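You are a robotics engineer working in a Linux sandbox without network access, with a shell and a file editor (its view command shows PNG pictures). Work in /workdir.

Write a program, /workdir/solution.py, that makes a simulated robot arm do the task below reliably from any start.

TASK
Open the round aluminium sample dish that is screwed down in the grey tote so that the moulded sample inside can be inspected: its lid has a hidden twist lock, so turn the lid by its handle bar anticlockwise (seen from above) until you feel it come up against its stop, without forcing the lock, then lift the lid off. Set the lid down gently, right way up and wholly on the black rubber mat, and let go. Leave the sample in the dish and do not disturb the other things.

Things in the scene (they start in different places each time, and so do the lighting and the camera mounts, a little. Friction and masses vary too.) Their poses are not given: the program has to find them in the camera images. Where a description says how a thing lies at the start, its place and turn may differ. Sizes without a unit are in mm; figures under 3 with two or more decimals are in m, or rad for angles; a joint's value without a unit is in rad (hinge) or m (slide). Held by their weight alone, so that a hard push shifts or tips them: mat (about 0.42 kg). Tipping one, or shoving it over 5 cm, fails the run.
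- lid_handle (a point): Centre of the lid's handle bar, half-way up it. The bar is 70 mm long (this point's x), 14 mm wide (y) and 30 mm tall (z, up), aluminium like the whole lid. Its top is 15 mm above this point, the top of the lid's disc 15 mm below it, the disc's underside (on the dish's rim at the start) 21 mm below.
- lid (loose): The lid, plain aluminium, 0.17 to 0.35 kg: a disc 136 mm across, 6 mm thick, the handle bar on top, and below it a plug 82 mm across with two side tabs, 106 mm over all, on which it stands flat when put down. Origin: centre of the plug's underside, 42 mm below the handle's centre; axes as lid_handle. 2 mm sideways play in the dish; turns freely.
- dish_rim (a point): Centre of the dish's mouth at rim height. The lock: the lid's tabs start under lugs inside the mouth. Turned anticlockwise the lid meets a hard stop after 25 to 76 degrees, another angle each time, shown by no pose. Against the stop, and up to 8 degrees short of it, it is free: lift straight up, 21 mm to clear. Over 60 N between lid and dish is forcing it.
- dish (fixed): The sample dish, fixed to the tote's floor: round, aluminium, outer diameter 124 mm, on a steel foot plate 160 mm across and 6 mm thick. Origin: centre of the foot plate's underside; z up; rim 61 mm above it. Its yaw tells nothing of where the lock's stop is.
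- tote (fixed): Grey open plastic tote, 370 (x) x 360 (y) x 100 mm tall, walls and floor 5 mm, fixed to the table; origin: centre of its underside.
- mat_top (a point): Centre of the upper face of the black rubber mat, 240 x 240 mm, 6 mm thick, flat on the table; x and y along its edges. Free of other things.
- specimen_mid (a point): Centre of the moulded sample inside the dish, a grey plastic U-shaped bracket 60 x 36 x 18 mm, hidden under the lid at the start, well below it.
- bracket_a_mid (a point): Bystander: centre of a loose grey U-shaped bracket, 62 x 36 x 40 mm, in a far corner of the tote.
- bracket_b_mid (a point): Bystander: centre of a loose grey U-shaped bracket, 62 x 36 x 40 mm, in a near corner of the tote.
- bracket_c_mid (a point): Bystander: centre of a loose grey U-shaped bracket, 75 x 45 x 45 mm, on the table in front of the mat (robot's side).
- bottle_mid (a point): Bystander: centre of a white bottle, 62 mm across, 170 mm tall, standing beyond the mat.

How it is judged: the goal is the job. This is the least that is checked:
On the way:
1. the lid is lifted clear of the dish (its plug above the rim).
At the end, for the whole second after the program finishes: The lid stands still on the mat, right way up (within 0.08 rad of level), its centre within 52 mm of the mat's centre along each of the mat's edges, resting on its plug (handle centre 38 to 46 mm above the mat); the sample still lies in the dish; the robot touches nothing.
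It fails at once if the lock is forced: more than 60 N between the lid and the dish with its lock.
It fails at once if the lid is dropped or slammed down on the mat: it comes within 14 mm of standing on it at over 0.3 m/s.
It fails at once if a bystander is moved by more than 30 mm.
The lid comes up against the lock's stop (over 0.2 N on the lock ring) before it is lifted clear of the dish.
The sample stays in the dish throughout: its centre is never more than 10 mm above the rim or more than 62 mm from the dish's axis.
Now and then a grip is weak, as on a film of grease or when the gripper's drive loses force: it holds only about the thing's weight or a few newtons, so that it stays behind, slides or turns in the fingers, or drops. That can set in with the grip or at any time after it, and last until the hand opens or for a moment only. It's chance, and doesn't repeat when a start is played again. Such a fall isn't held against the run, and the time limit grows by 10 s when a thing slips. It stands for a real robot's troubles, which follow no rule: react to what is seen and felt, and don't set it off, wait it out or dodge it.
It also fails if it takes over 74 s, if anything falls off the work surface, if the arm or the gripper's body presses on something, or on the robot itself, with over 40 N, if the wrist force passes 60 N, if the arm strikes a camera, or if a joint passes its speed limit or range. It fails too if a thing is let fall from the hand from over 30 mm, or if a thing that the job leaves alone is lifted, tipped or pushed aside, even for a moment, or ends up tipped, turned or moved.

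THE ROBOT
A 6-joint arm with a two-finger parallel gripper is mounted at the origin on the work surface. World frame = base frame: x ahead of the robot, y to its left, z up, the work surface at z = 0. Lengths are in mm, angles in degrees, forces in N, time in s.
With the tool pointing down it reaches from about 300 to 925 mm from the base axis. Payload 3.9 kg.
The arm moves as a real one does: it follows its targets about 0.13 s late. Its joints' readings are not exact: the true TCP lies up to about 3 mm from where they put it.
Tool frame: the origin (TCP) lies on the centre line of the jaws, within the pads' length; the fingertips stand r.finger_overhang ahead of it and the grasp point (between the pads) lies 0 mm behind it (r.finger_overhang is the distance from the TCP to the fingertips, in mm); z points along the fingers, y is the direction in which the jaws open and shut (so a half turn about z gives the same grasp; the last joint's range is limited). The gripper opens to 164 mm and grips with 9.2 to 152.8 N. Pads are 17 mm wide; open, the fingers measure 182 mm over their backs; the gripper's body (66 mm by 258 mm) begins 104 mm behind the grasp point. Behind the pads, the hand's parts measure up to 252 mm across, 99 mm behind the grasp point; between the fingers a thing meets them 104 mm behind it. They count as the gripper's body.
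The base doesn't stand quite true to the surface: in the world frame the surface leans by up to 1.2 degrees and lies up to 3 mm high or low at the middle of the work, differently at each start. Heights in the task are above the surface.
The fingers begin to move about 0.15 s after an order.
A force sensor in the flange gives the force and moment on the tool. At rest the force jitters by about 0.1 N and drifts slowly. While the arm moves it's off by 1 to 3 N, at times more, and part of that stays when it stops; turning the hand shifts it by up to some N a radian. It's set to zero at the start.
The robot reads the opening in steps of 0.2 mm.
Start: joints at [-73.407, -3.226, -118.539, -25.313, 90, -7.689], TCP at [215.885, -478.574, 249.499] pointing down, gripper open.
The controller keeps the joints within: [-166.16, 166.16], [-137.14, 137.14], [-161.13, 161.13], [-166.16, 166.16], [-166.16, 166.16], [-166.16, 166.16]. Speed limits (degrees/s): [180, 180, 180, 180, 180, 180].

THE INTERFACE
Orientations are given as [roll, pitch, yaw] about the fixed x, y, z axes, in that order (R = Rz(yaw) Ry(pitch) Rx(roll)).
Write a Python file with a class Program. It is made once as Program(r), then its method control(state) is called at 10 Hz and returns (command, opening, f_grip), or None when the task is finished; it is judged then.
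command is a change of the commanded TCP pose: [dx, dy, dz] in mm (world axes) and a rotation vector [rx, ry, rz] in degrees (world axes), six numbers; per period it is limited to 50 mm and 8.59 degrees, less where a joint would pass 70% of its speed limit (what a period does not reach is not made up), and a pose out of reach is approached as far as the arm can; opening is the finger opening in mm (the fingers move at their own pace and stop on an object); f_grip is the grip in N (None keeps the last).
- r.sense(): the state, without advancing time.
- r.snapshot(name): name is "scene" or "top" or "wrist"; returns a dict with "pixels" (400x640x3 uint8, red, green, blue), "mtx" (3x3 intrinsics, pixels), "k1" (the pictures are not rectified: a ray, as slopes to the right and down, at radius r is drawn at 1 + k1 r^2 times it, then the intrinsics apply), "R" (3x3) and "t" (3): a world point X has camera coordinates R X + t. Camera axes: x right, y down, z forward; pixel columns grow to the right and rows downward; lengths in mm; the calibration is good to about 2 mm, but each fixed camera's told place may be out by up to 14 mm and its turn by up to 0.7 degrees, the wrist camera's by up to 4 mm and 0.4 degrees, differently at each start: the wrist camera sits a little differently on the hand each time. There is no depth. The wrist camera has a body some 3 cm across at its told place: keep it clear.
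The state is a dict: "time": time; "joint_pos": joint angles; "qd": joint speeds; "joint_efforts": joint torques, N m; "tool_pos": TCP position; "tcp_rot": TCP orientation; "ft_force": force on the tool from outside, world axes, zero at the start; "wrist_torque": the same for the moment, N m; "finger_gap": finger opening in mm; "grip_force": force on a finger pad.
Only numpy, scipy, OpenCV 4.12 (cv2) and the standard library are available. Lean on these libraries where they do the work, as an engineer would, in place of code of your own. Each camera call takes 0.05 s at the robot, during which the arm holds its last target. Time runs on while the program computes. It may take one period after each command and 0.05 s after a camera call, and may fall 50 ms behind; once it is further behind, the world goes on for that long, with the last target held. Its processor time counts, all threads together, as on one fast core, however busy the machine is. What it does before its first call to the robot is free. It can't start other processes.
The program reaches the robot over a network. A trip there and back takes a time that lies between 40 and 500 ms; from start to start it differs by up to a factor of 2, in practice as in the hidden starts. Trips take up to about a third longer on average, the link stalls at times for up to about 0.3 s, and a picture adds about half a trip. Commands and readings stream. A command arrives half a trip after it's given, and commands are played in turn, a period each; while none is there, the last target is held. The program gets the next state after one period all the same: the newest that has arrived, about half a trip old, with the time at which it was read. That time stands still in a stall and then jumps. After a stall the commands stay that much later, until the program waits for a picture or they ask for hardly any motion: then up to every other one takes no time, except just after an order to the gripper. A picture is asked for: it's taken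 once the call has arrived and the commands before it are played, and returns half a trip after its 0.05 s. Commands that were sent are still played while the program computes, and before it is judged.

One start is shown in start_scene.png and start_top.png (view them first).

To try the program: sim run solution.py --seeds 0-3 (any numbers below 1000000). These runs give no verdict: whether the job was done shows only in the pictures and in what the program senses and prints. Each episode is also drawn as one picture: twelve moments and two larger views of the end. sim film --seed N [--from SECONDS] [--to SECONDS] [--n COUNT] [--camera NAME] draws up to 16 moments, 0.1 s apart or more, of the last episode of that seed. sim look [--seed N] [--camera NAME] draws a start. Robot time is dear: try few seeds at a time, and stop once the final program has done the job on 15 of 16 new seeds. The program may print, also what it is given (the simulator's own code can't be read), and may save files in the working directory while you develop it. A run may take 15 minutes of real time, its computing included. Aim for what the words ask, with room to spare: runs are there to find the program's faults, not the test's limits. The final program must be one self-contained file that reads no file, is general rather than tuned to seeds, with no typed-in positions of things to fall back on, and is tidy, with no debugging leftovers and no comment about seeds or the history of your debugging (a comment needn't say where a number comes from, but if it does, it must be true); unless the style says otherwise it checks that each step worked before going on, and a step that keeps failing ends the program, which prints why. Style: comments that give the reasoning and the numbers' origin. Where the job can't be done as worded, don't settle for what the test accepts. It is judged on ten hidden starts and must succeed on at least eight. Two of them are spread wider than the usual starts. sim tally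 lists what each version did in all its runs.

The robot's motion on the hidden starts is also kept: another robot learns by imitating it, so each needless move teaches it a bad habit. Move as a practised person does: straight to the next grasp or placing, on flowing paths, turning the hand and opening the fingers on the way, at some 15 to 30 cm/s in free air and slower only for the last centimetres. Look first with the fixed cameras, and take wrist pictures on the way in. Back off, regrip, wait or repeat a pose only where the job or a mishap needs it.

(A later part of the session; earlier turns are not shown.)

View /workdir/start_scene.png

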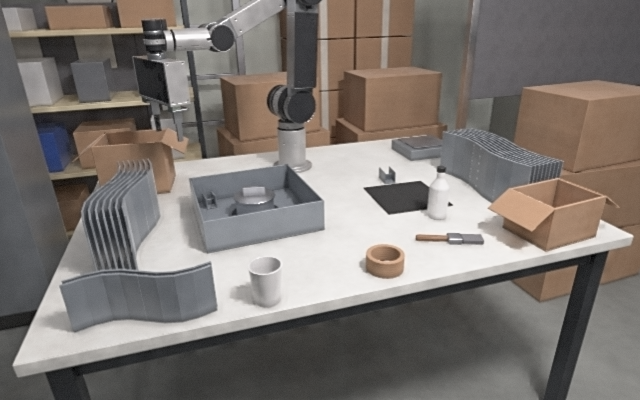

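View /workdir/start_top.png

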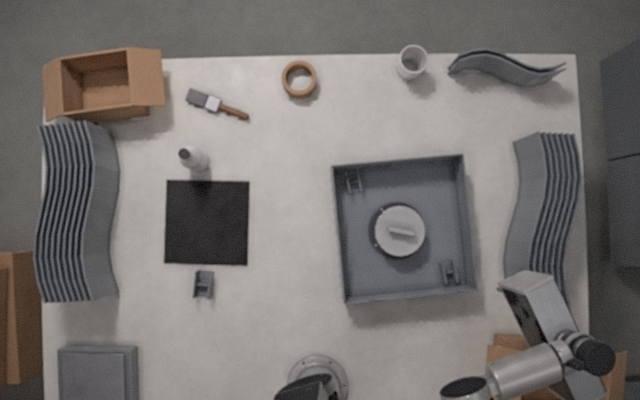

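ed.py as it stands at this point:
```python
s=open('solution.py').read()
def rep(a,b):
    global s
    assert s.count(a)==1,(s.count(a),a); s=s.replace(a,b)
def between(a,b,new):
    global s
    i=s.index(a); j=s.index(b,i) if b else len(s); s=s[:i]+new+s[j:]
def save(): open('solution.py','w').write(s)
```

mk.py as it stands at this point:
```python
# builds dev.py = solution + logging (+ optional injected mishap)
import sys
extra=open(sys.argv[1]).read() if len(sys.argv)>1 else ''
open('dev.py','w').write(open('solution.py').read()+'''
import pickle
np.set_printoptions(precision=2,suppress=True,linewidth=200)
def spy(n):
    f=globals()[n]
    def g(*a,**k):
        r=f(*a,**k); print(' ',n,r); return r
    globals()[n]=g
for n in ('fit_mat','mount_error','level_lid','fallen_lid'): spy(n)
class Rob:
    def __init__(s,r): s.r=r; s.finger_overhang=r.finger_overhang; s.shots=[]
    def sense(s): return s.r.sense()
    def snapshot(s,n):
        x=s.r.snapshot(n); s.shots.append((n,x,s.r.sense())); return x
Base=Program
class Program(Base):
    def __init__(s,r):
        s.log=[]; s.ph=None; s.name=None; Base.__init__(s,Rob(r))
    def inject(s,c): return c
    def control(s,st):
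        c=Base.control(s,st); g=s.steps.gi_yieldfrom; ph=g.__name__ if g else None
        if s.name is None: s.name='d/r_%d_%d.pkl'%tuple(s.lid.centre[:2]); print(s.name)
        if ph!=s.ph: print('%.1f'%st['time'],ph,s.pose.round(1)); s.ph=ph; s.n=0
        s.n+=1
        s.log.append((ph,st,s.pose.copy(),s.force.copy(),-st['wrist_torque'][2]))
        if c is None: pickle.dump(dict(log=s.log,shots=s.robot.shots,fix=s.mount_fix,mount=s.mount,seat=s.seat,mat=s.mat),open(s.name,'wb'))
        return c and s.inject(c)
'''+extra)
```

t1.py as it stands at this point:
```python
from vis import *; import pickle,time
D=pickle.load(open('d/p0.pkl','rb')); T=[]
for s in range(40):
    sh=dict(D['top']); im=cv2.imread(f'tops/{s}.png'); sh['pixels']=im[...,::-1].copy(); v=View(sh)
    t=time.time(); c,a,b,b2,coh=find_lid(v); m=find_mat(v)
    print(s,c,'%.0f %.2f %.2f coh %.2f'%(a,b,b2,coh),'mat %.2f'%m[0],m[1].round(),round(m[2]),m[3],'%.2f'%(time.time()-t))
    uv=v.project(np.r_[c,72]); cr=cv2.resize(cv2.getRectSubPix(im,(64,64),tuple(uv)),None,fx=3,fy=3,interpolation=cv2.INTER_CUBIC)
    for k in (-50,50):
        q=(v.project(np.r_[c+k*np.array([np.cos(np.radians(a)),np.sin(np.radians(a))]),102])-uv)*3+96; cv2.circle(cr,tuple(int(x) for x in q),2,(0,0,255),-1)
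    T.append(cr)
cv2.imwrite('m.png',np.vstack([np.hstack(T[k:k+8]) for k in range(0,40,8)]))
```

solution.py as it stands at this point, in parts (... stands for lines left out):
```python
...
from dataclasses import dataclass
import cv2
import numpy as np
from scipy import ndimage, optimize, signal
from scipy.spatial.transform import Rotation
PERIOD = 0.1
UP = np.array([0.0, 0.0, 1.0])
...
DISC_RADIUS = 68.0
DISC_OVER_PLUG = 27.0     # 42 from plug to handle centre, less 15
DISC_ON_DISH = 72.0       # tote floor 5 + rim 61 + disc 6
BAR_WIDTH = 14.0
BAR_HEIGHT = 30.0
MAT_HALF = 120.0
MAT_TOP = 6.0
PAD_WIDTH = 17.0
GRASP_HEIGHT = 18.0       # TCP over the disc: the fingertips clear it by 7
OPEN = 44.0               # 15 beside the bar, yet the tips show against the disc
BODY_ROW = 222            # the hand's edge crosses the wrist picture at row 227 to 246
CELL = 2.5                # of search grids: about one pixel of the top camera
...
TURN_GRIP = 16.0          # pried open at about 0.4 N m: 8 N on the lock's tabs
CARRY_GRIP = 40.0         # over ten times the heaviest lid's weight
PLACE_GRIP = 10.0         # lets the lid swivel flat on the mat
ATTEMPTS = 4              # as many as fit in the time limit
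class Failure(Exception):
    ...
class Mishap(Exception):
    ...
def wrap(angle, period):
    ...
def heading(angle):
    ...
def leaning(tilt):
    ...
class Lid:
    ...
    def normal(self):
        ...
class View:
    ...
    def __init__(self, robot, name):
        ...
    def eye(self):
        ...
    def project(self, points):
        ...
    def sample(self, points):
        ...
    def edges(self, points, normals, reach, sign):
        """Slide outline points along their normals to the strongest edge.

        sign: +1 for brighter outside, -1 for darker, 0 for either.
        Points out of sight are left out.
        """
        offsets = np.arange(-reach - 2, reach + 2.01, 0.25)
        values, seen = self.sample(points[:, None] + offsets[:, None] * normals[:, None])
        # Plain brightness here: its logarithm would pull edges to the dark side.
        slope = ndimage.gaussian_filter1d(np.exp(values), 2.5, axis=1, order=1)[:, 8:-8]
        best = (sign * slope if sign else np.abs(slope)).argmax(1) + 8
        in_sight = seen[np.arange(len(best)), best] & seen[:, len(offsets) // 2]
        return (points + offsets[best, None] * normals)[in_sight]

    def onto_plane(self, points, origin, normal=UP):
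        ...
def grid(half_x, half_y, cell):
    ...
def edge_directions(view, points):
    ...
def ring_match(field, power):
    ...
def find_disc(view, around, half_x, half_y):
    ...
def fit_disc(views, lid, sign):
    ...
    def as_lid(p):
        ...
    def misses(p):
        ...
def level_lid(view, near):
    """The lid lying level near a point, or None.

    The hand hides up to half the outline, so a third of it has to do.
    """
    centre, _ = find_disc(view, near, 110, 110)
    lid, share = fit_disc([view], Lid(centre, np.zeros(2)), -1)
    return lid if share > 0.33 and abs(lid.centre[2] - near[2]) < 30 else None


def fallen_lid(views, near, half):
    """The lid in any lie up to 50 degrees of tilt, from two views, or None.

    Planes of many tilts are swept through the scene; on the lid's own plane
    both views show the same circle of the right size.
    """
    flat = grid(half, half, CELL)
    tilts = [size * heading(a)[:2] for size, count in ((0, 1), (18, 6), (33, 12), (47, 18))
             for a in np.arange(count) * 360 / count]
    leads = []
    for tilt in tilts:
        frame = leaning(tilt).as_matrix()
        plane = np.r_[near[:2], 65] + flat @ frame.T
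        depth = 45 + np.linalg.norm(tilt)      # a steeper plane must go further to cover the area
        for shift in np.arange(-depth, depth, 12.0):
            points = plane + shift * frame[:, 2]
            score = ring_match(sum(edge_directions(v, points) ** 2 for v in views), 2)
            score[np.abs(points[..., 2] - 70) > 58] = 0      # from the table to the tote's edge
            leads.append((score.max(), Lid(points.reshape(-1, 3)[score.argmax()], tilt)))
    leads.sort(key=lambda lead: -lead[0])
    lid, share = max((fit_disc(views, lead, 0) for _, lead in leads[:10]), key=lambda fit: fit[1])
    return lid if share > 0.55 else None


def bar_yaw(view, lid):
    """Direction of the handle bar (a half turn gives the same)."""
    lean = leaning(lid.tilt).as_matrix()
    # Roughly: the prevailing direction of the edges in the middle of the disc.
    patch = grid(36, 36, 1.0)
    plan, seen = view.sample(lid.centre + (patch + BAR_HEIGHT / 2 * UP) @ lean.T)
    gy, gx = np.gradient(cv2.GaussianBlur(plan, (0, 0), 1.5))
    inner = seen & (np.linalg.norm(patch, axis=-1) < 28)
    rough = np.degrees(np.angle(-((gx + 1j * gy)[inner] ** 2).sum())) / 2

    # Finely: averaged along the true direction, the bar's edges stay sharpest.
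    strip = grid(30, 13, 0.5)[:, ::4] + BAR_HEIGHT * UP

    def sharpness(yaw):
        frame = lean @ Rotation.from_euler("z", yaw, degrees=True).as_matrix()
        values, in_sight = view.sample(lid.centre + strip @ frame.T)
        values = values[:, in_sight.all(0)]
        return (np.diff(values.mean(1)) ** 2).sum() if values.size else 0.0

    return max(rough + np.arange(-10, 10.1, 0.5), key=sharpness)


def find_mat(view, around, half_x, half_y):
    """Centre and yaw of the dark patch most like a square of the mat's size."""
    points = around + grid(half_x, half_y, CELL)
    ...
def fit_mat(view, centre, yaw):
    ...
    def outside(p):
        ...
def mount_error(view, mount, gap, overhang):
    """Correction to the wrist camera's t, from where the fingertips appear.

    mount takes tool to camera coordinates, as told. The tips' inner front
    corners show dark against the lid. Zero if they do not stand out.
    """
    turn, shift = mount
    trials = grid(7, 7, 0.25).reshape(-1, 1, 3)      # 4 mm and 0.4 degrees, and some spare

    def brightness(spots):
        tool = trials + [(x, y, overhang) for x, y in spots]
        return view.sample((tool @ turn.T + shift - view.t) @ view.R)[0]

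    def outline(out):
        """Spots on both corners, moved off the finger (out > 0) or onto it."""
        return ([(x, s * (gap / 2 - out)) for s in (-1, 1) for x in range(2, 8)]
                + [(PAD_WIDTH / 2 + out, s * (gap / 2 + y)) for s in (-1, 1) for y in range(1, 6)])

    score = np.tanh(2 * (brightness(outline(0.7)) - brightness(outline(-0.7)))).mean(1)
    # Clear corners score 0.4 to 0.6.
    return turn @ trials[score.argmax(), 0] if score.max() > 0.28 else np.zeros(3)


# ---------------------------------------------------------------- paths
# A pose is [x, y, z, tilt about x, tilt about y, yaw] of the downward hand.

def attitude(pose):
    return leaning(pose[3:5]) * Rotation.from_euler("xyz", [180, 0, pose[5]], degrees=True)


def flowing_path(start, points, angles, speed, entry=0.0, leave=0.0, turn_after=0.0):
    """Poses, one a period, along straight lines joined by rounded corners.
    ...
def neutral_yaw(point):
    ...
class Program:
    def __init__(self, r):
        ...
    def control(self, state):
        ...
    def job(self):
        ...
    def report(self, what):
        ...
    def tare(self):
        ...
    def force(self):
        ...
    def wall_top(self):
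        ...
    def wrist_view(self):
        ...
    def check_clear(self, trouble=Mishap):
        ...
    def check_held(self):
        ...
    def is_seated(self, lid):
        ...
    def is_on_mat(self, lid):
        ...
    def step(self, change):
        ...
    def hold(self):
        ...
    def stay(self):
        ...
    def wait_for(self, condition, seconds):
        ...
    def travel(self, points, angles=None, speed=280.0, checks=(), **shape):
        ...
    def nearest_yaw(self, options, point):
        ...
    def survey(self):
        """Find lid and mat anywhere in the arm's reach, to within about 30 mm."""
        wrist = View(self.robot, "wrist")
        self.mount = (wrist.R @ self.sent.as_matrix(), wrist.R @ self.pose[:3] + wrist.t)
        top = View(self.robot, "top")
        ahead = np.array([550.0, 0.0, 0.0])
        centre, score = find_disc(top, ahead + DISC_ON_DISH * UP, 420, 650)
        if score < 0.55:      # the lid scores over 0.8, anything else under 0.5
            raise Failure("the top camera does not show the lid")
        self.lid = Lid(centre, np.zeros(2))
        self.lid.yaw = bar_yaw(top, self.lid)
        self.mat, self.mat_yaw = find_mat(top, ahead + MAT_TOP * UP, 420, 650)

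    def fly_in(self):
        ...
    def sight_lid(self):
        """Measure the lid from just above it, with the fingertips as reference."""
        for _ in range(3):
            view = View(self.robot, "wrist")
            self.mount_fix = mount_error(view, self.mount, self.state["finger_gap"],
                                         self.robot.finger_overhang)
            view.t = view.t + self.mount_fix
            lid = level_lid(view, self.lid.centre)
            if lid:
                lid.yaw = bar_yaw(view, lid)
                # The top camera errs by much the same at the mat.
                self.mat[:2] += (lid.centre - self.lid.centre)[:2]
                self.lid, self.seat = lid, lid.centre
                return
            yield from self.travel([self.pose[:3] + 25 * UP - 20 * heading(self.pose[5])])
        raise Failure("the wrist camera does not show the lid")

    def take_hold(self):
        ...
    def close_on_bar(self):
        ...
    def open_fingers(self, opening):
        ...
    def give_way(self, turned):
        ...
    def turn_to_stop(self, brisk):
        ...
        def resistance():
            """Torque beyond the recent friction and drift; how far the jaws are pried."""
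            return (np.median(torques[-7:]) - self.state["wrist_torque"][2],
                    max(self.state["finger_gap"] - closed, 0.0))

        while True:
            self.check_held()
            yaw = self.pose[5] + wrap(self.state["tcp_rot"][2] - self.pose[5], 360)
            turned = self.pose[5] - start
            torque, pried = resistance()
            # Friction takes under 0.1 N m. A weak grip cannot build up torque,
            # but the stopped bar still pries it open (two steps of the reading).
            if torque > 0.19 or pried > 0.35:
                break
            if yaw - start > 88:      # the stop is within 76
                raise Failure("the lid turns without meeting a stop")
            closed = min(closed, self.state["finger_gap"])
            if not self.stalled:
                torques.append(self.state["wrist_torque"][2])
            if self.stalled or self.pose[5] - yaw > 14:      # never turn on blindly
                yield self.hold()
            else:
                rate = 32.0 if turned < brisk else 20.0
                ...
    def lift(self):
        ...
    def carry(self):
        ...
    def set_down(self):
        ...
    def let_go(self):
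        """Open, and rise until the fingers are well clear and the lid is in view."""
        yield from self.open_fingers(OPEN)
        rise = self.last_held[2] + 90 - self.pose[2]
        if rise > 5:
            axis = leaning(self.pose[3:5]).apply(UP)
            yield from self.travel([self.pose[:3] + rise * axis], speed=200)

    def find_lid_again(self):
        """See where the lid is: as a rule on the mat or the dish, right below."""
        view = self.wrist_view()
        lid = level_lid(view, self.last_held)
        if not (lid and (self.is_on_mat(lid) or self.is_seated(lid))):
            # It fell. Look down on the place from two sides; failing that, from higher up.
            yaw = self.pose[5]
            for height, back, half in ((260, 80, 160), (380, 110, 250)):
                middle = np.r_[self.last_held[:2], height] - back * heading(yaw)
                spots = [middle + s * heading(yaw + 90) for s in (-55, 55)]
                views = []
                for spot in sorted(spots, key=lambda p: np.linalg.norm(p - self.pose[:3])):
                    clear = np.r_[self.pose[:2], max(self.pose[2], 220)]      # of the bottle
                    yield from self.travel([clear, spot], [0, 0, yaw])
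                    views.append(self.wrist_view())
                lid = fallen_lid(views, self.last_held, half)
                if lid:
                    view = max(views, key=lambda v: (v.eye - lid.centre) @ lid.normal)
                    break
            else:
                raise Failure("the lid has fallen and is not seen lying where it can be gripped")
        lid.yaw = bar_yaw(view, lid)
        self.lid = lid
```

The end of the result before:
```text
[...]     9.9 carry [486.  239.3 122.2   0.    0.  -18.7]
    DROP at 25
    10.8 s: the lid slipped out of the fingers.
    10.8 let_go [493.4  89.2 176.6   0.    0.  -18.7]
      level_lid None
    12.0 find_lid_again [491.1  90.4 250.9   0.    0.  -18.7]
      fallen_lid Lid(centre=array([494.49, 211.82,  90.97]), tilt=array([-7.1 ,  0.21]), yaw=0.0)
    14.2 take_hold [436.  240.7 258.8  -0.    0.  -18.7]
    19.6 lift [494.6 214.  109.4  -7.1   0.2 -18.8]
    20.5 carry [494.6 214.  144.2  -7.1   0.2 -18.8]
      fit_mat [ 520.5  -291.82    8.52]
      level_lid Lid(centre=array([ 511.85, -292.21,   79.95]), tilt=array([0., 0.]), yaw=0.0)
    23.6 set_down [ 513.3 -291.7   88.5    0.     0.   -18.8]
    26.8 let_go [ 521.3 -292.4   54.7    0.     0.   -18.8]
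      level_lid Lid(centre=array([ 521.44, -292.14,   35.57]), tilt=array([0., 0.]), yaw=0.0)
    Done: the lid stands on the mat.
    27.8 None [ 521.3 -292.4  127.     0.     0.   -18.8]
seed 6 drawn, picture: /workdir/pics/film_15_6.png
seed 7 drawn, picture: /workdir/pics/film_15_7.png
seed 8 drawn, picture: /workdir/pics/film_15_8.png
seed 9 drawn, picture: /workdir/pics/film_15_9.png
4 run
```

```bash
cd /workdir; cat > pics.py <<'E'
import pickle,sys,cv2,numpy as np
R=[]
for a in sys.argv[1:]:
    f,ks=a.split(':'); S=pickle.load(open(f'd/r_{f}.pkl','rb'))['shots']
    R+=[S[int(k)][1]['pixels'][:260,:,::-1] for k in ks.split(',')]
while len(R)%3: R.append(0*R[0])
cv2.imwrite('m.png',np.vstack([np.hstack(R[k:k+3]) for k in range(0,len(R),3)]))
E
python3 pics.py 542_197:3,4,5,6,7 527_-272:2,4,5 500_245:4,5 457_-185:4,5
```

View /workdir/m.png

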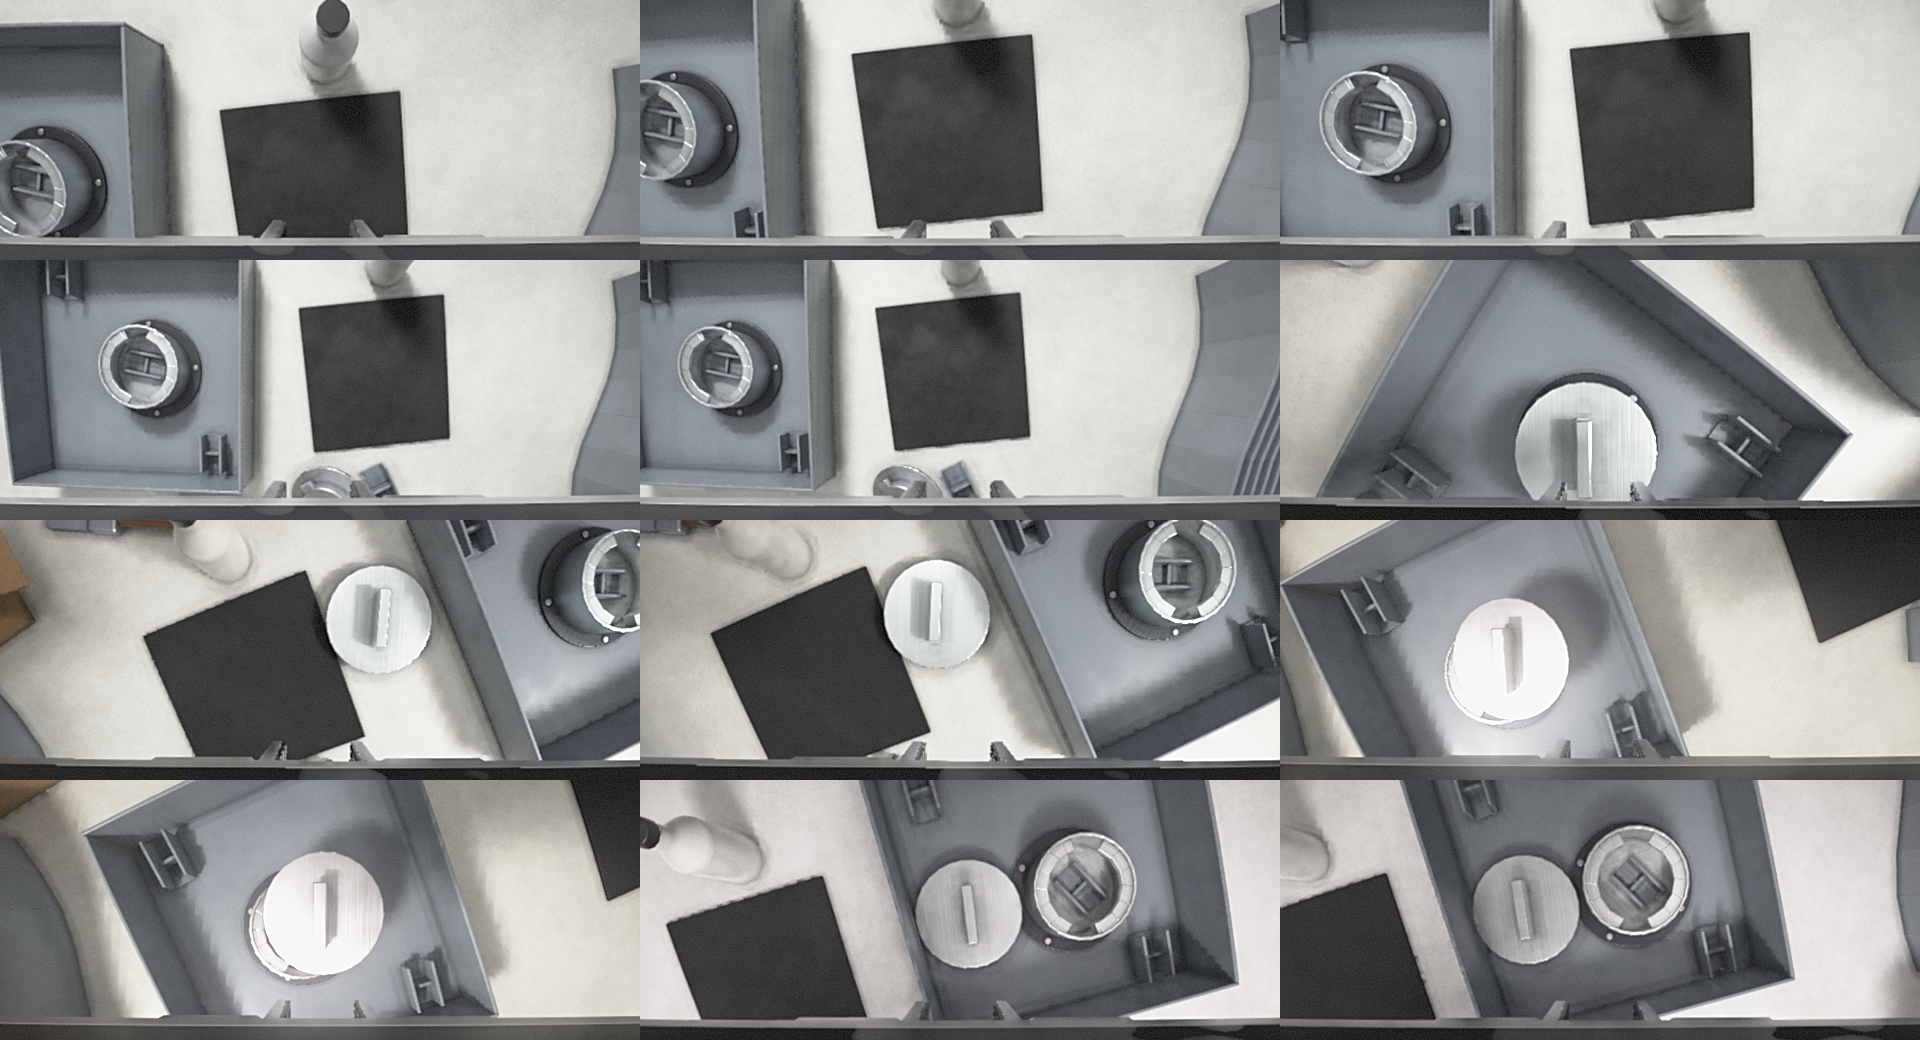

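```bash
cd /workdir; cp solution.py old.py; cat > e2.py <<'E'
from ed import *
between("    def outline(out):","\n\n# ---------------------------------------------------------------- paths",'''    def contrast(spots):
        """Mean brightness step from just on the fingers to just off them."""
        return np.tanh(4 * (brightness(spots(0.7)) - brightness(spots(-0.7)))).mean(1)

    def inner_edge(xs):
        return contrast(lambda off: [(x, s * (gap / 2 - off)) for s in (-1, 1) for x in xs])

    front = contrast(lambda off: [(PAD_WIDTH / 2 + off, s * (gap / 2 + y))
                                  for s in (-1, 1) for y in range(1, 6)])
    # At a corner the inner edge runs up to the front edge, and not past it.
    score = (front + inner_edge(range(2, 8)) - inner_edge(range(10, 13))) / 2
    return turn @ trials[score.argmax(), 0] if score.max() > 0.3 else np.zeros(3)
''')
rep('''    """Direction of the handle bar (a half turn gives the same)."""''','''    """Direction of the handle bar (a half turn gives the same)."""''')
save()
E
python3 e2.py; cat > t4.py <<'E'
import pickle,glob,numpy as np,old,cv2,re
src=open('solution.py').read().replace("    return turn @ trials[score","    print('sc %.2f'%score.max(),end=' ')\n    return turn @ trials[score").replace("    return lid if share > 0.33","    print('share %.2f'%share,end=' ')\n    return lid if share > 0.33").replace("    return lid if share > 0.55","    print('fshare %.2f'%share,end=' ')\n    return lid if share > 0.55").replace("    return max(rough +","    print('sharp %.3f'%max(map(sharpness,rough+np.arange(-10,10,.5))),end=' ')\n    return max(rough +")
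exec(src)
np.set_printoptions(precision=1,suppress=True)
class R:
    def __init__(s,x): s.x=x
    def snapshot(s,n): return s.x
V=lambda sh:View(R(sh[1]),sh[0])
for f in sorted(glob.glob('d/r_*')):
    D=pickle.load(open(f,'rb')); S=D['shots']; v=V(S[2]); M=D['mount']
    prof=np.median(v.image[215:275,200:440],1); low=215+np.argmin(np.diff(prof))
    print(f,M[0].T@old.mount_error(v,M,44,11),M[0].T@mount_error(v,M,44,11),'bodyrow',low,end=' ')
    l=level_lid(v,D['seat']); bar_yaw(v,l)
    level_lid(V(S[-2]),S[-2][2]['tool_pos']-23*UP); l=level_lid(V(S[-1]),D['mat']+27*UP); l and bar_yaw(V(S[-1]),l); print()
S=pickle.load(open('d/r_542_197.pkl','rb'))['shots']
for k in (6,7):
    v=V(S[k]); v.last_row=236
    for x in (335,345):
        for y in (-125,-115,-105): bar_yaw(v,Lid(np.array([x,y,35.]),np.zeros(2))); print(v.project(np.array([x,y,56.])))
E
python3 t4.py
```

```text
sc 0.86 d/r_400_265.pkl [-2.3  1.5  0. ] [-2.3  1.8  0. ] bodyrow 245 share 0.63 sharp 0.158 share 0.47 share 0.55 sharp 0.154 
sc 0.88 d/r_450_315.pkl [ 1.5  2.7 -0. ] [1.7 2.7 0. ] bodyrow 234 share 0.62 sharp 0.097 share 0.51 share 0.59 sharp 0.172 
sc 0.68 d/r_457_-185.pkl [-3.   3.7  0. ] [-3.   2.5  0. ] bodyrow 247 share 0.60 sharp 0.153 share 0.47 share 0.54 sharp 0.198 
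sc 0.72 d/r_492_-300.pkl [-4.5  2.7  0. ] [-4.   2.7  0. ] bodyrow 252 share 0.62 sharp 0.216 share 0.46 share 0.53 sharp 0.123 
sc 0.71 d/r_500_245.pkl [-1.5  4.3 -0. ] [-1.5  3.8 -0. ] bodyrow 245 share 0.65 sharp 0.112 share 0.47 share 0.55 sharp 0.150 
sc 0.49 d/r_527_-272.pkl [-7.   1.2  0. ] [-3.  -0.3  0. ] bodyrow 248 share 0.61 sharp 0.129 share 0.45 share 0.53 sharp 0.154 
sc 0.75 d/r_542_197.pkl [-2.5  0.8  0. ] [-2.2  0.8 -0. ] bodyrow 245 share 0.61 sharp 0.149 share 0.33 share 0.39 sharp 0.001 
sc 0.82 d/r_627_-97.pkl [-0.   1.8 -0. ] [ 0.2  1.8 -0. ] bodyrow 237 share 0.76 sharp 0.111 share 0.48 share 0.57 sharp 0.080 
sharp 0.018 [354.5 232.6]
sharp 0.011 [348.4 232.8]
sharp 0.076 [342.3 232.9]
sharp 0.012 [354.5 226.7]
sharp 0.009 [348.4 226.9]
sharp 0.021 [342.2 227. ]
sharp 0.014 [290.6 230.6]
sharp 0.017 [284.6 230.7]
sharp 0.017 [278.5 230.9]
sharp 0.010 [290.4 224.7]
sharp 0.012 [284.3 224.8]
sharp 0.007 [278.2 225. ]
```

```bash
cd /workdir; cat > e3.py <<'E'
from ed import *
rep('''        best = (sign * slope if sign else np.abs(slope)).argmax(1) + 8
        in_sight = seen[np.arange(len(best)), best] & seen[:, len(offsets) // 2]
        return (points + offsets[best, None] * normals)[in_sight]''','''        slope = (sign * slope if sign else np.abs(slope)) / 0.25
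        best = slope.argmax(1) + 8
        in_sight = seen[np.arange(len(best)), best] & seen[:, len(offsets) // 2]
        distinct = slope.max(1) > 4       # grey levels per mm: above the picture's noise
        return (points + offsets[best, None] * normals)[in_sight & distinct]''')
rep("Points out of sight are left out.","Points out of sight or without an edge are left out.")
rep('''"""Direction of the handle bar (a half turn gives the same)."""''','''"""Direction of the handle bar (a half turn gives the same), and how sharply it shows."""''')
rep("    return max(rough + np.arange(-10, 10.1, 0.5), key=sharpness)","    yaw = max(rough + np.arange(-10, 10.1, 0.5), key=sharpness)\n    return yaw, sharpness(yaw)")
rep("self.lid.yaw = bar_yaw(top","self.lid.yaw, _ = bar_yaw(top")
rep("                lid.yaw = bar_yaw(view, lid)","                lid.yaw, _ = bar_yaw(view, lid)")
between("    def find_lid_again(",None,'''    def find_lid_again(self):
        """See where the lid is: as a rule on the mat or the dish, right below."""
        view = self.wrist_view()
        lid = level_lid(view, self.last_held)
        if lid and (self.is_on_mat(lid) or self.is_seated(lid)):
            lid.yaw, _ = bar_yaw(view, lid)
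            self.lid = lid
        else:
            self.lid = yield from self.search()

    def search(self):
        """Look down from two sides on where the lid fell; failing that, from higher up."""
        yaw = self.pose[5]
        for height, back, half in ((260, 80, 160), (380, 130, 250)):
            middle = self.last_held[:2] - back * heading(yaw)[:2]
            reach = np.linalg.norm(middle)
            middle *= np.clip(reach, 360, 800) / reach       # both sides stay within reach
            spots = [np.r_[middle + s * heading(yaw + 90)[:2], height] for s in (-55, 55)]
            views = []
            for spot in sorted(spots, key=lambda p: np.linalg.norm(p - self.pose[:3])):
                over_bottle = np.r_[self.pose[:2], max(self.pose[2], 220)]
                yield from self.travel([over_bottle, spot], [0, 0, yaw])
                views.append(self.wrist_view())
            lid = fallen_lid(views, self.last_held, half)
            if lid:
                lid.yaw, sharpness = max((bar_yaw(v, lid) for v in views), key=lambda b: b[1])
                if sharpness < 0.025:     # in wrist pictures the bar scores 0.08 or more
                    raise Failure("the lid has fallen with its handle underneath")
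                return lid
        raise Failure("the lid has fallen and is not seen lying where it can be gripped")
''')
rep("32.0 if turned < brisk else 20.0","38.0 if turned < brisk else 24.0"); rep("yaw > 14:","yaw > 17:")
rep("    return turn @ trials[score.argmax(), 0] if","    # Clear corners score 0.5 to 0.9.\n    return turn @ trials[score.argmax(), 0] if")
save()
E
python3 e3.py; sed -i '/^S=pickle.load(open(.d\/r_542/,$d' t4.py; cat >> t4.py <<'E'
for f,n in (('457_-185',(462,-80)),('527_-272',(570,60)),('500_245',(490,160))):
    S=pickle.load(open(f'd/r_{f}.pkl','rb'))['shots']; vs=[V(S[4]),V(S[5])]; l=fallen_lid(vs,np.array(n),160); print(l,[bar_yaw(v,l) for v in vs])
T=pickle.load(open('d/p0.pkl','rb'))['top']; sc=[]
for s in range(40):
    T['pixels']=cv2.imread(f'tops/{s}.png')[...,::-1].copy(); v=V(('top',T)); sc.append(find_disc(v,np.array([550,0,72.]),420,650)[1]); find_mat(v,np.array([550,0,6.]),420,650)
print(min(sc))
E
python3 t4.py; python3 mk.py; sim run dev.py --seeds 10-15 | grep -v -E "fly_in|None \[|drawn"
```

```text
sc 0.86 d/r_400_265.pkl [-2.3  1.5  0. ] [-2.3  1.8  0. ] bodyrow 245 share 0.63 share 0.47 share 0.55 
sc 0.88 d/r_450_315.pkl [ 1.5  2.7 -0. ] [1.7 2.7 0. ] bodyrow 234 share 0.62 share 0.51 share 0.59 
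sc 0.68 d/r_457_-185.pkl [-3.   3.7  0. ] [-3.   2.5  0. ] bodyrow 247 share 0.60 share 0.47 share 0.54 
sc 0.72 d/r_492_-300.pkl [-4.5  2.7  0. ] [-4.   2.7  0. ] bodyrow 252 share 0.62 share 0.46 share 0.53 
sc 0.71 d/r_500_245.pkl [-1.5  4.3 -0. ] [-1.5  3.8 -0. ] bodyrow 245 share 0.65 share 0.47 share 0.55 
sc 0.49 d/r_527_-272.pkl [-7.   1.2  0. ] [-3.  -0.3  0. ] bodyrow 248 share 0.61 share 0.45 share 0.53 
sc 0.75 d/r_542_197.pkl [-2.5  0.8  0. ] [-2.2  0.8 -0. ] bodyrow 245 share 0.61 share 0.14 share 0.10 
sc 0.82 d/r_627_-97.pkl [-0.   1.8 -0. ] [ 0.2  1.8 -0. ] bodyrow 237 share 0.76 share 0.48 share 0.57 
fshare 1.00 Lid(centre=array([467.8, -40.7,  36.8]), tilt=array([ 0.2, -0.2]), yaw=0.0) [(np.float64(-10.14770793914795), np.float32(0.07167738)), (np.float64(-10.027076721191406), np.float32(0.035169262))]
fshare 0.82 Lid(centre=array([592.5,  31.5,  27.2]), tilt=array([1.7, 2.9]), yaw=0.0) [(np.float64(-26.9338436126709), np.float32(0.04252234)), (np.float64(-25.299253463745117), np.float32(0.06447228))]
fshare 0.90 Lid(centre=array([491.9, 208.8,  91.1]), tilt=array([-7. ,  0.3]), yaw=0.0) [(np.float64(-17.885587692260742), np.float32(0.0069751814)), (np.float64(-18.805477142333984), np.float32(0.034419183))]
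0.8209556
seed 10: ran (14.99 s, 0.09 s of it while the program computed)
  peaks (forces smoothed over 0.04 s; joint_speed as a share of its limit): {'wrist_N': 9.92, 'joint_speed': 0.29}
  printed:
    d/r_582_-155.pkl
      mount_error [-1.25  2.95  0.57]
      level_lid Lid(centre=array([ 588.47, -158.5 ,   69.2 ]), tilt=array([0., 0.]), yaw=0.0)
    2.6 take_hold [ 568.7 -157.1  169.6    0.     0.     7.8]
    4.3 turn_to_stop [ 588.5 -158.5   87.2    0.     0.    11.5]
    7.3 lift [ 588.5 -158.5   88.4    0.     0.    66.4]
    8.2 carry [ 588.5 -158.5  123.2    0.     0.    66.4]
      fit_mat [488.6  261.18   7.2 ]
      level_lid Lid(centre=array([493.63, 258.51,  81.42]), tilt=array([0., 0.]), yaw=0.0)
    10.7 set_down [492.8 259.1  88.5   0.    0.   29.1]
    12.6 let_go [489.3 261.2  50.    0.    0.   29.1]
      level_lid Lid(centre=array([481.68, 272.46,  36.71]), tilt=array([0., 0.]), yaw=0.0)
    Done: the lid stands on the mat.
seed 11: ran (14.12 s, 0.1 s of it while the program computed)
  peaks (forces smoothed over 0.04 s; joint_speed as a share of its limit): {'wrist_N': 34.01, 'joint_speed': 0.52}
  printed:
    d/r_405_-297.pkl
      mount_error [3.75 3.93 0.76]
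      level_lid Lid(centre=array([ 421.58, -297.92,   64.11]), tilt=array([0., 0.]), yaw=0.0)
    2.3 take_hold [ 419.  -292.2  169.3    0.     0.  -157.8]
    3.9 turn_to_stop [ 421.6 -297.9   82.1    0.     0.  -155.3]
    6.0 lift [ 421.5 -297.9   83.6    0.     0.  -124.1]
    6.9 carry [ 421.5 -297.9  118.2    0.     0.  -124.1]
      fit_mat [521.42 264.73  -0.25]
      level_lid Lid(centre=array([519.59, 260.26,  85.42]), tilt=array([0., 0.]), yaw=0.0)
    10.0 set_down [517.  261.4  88.1   0.    0.  -29.8]
    11.7 let_go [519.8 264.8  41.3   0.    0.  -29.8]
      level_lid Lid(centre=array([521.26, 264.16,  28.38]), tilt=array([0., 0.]), yaw=0.0)
    Done: the lid stands on the mat.
seed 12: ran (15.25 s, 0.09 s of it while the program computed)
  peaks (forces smoothed over 0.04 s; joint_speed as a share of its limit): {'wrist_N': 19.64, 'joint_speed': 0.23}
  printed:
    d/r_617_172.pkl
      mount_error [1.   1.47 0.28]
      level_lid Lid(centre=array([618.94, 163.25,  74.74]), tilt=array([0., 0.]), yaw=0.0)
    3.7 take_hold [613.3 185.5 169.9   0.    0.  -72.3]
    5.4 turn_to_stop [618.9 163.3  92.7   0.    0.  -68.1]
    7.4 lift [618.9 163.3  93.3   0.    0.  -36.9]
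    8.3 carry [618.9 163.2 127.8   0.    0.  -36.9]
      fit_mat [ 636.53 -244.26   15.68]
      level_lid Lid(centre=array([ 634.13, -241.8 ,   82.4 ]), tilt=array([0., 0.]), yaw=0.0)
    10.8 set_down [ 634.5 -241.8   88.5    0.     0.   -30.9]
    12.7 let_go [ 637.3 -244.8   58.7    0.     0.   -30.9]
      level_lid Lid(centre=array([ 637.12, -244.38,   41.84]), tilt=array([0., 0.]), yaw=0.0)
    Done: the lid stands on the mat.
seed 13: ran (15.87 s, 0.09 s of it while the program computed)
  peaks (forces smoothed over 0.04 s; joint_speed as a share of its limit): {'wrist_N': 16.82, 'joint_speed': 0.24}
  printed:
    d/r_635_222.pkl
      mount_error [5.   2.21 0.43]
      level_lid Lid(centre=array([624.12, 210.22,  72.57]), tilt=array([0., 0.]), yaw=0.0)
    3.9 take_hold [631.4 235.7 169.9   0.    0.  -77.5]
    5.6 turn_to_stop [624.1 210.2  90.6   0.    0.  -72.8]
    8.0 lift [624.1 210.2  91.2   0.    0.  -32. ]
    8.9 carry [624.1 210.2 125.8   0.    0.  -32. ]
      fit_mat [ 520.8  -187.78    7.59]
      level_lid Lid(centre=array([ 519.95, -190.08,   82.09]), tilt=array([0., 0.]), yaw=0.0)
    11.4 set_down [ 519.  -190.5   88.5    0.     0.   -32. ]
    13.3 let_go [ 520.7 -189.1   51.1    0.     0.   -32. ]
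      level_lid Lid(centre=array([ 521.69, -188.47,   34.67]), tilt=array([0., 0.]), yaw=0.0)
    Done: the lid stands on the mat.
seed 14: ran (16.52 s, 0.07 s of it while the program computed)
  peaks (forces smoothed over 0.04 s; joint_speed as a share of its limit): {'wrist_N': 20.39, 'joint_speed': 0.21}
  printed:
    d/r_640_222.pkl
      mount_error [2.5  3.68 0.71]
      level_lid Lid(centre=array([647.65, 212.52,  70.86]), tilt=array([0., 0.]), yaw=0.0)
    3.7 take_hold [628.1 214.9 169.7   0.    0.   29.8]
    5.4 turn_to_stop [647.7 212.5  88.9   0.    0.   33.5]
    8.3 lift [647.7 212.5  89.9   0.    0.   85.9]
    9.2 carry [647.6 212.5 124.6   0.    0.   85.9]
      fit_mat [ 508.2  -310.46   10.54]
      level_lid Lid(centre=array([ 514.95, -312.29,   82.36]), tilt=array([0., 0.]), yaw=0.0)
    12.2 set_down [ 515.3 -310.6   88.8    0.     0.    28. ]
    14.1 let_go [ 509.8 -309.8   53.5    0.     0.    28. ]
      level_lid Lid(centre=array([ 509.35, -310.68,   35.2 ]), tilt=array([0., 0.]), yaw=0.0)
    Done: the lid stands on the mat.
seed 15: ran (16.27 s, 0.07 s of it while the program computed)
  peaks (forces smoothed over 0.04 s; joint_speed as a share of its limit): {'wrist_N': 15.64, 'joint_speed': 0.29}
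  printed:
    d/r_667_-190.pkl
      mount_error [-2.    2.21  0.42]
      level_lid Lid(centre=array([ 670.75, -195.82,   68.06]), tilt=array([0., 0.]), yaw=0.0)
    2.7 take_hold [ 653.5 -190.5  169.6    0.     0.     0.7]
    4.4 turn_to_stop [ 670.8 -195.8   86.1    0.     0.     5.2]
    7.9 s: the grip is weak, taking hold afresh.
    8.8 lift [ 670.8 -195.8   86.7    0.     0.    69.9]
    9.7 carry [ 670.7 -195.8  121.6    0.     0.    69.9]
      fit_mat [622.6  286.28  10.61]
      level_lid Lid(centre=array([623.89, 284.53,  85.75]), tilt=array([0., 0.]), yaw=0.0)
    12.4 set_down [624.1 285.7  88.5   0.    0.   23. ]
    13.9 let_go [624.1 286.6  54.7   0.    0.   23. ]
      level_lid Lid(centre=array([623.01, 285.98,  40.1 ]), tilt=array([0., 0.]), yaw=0.0)
    Done: the lid stands on the mat.
6 run
```

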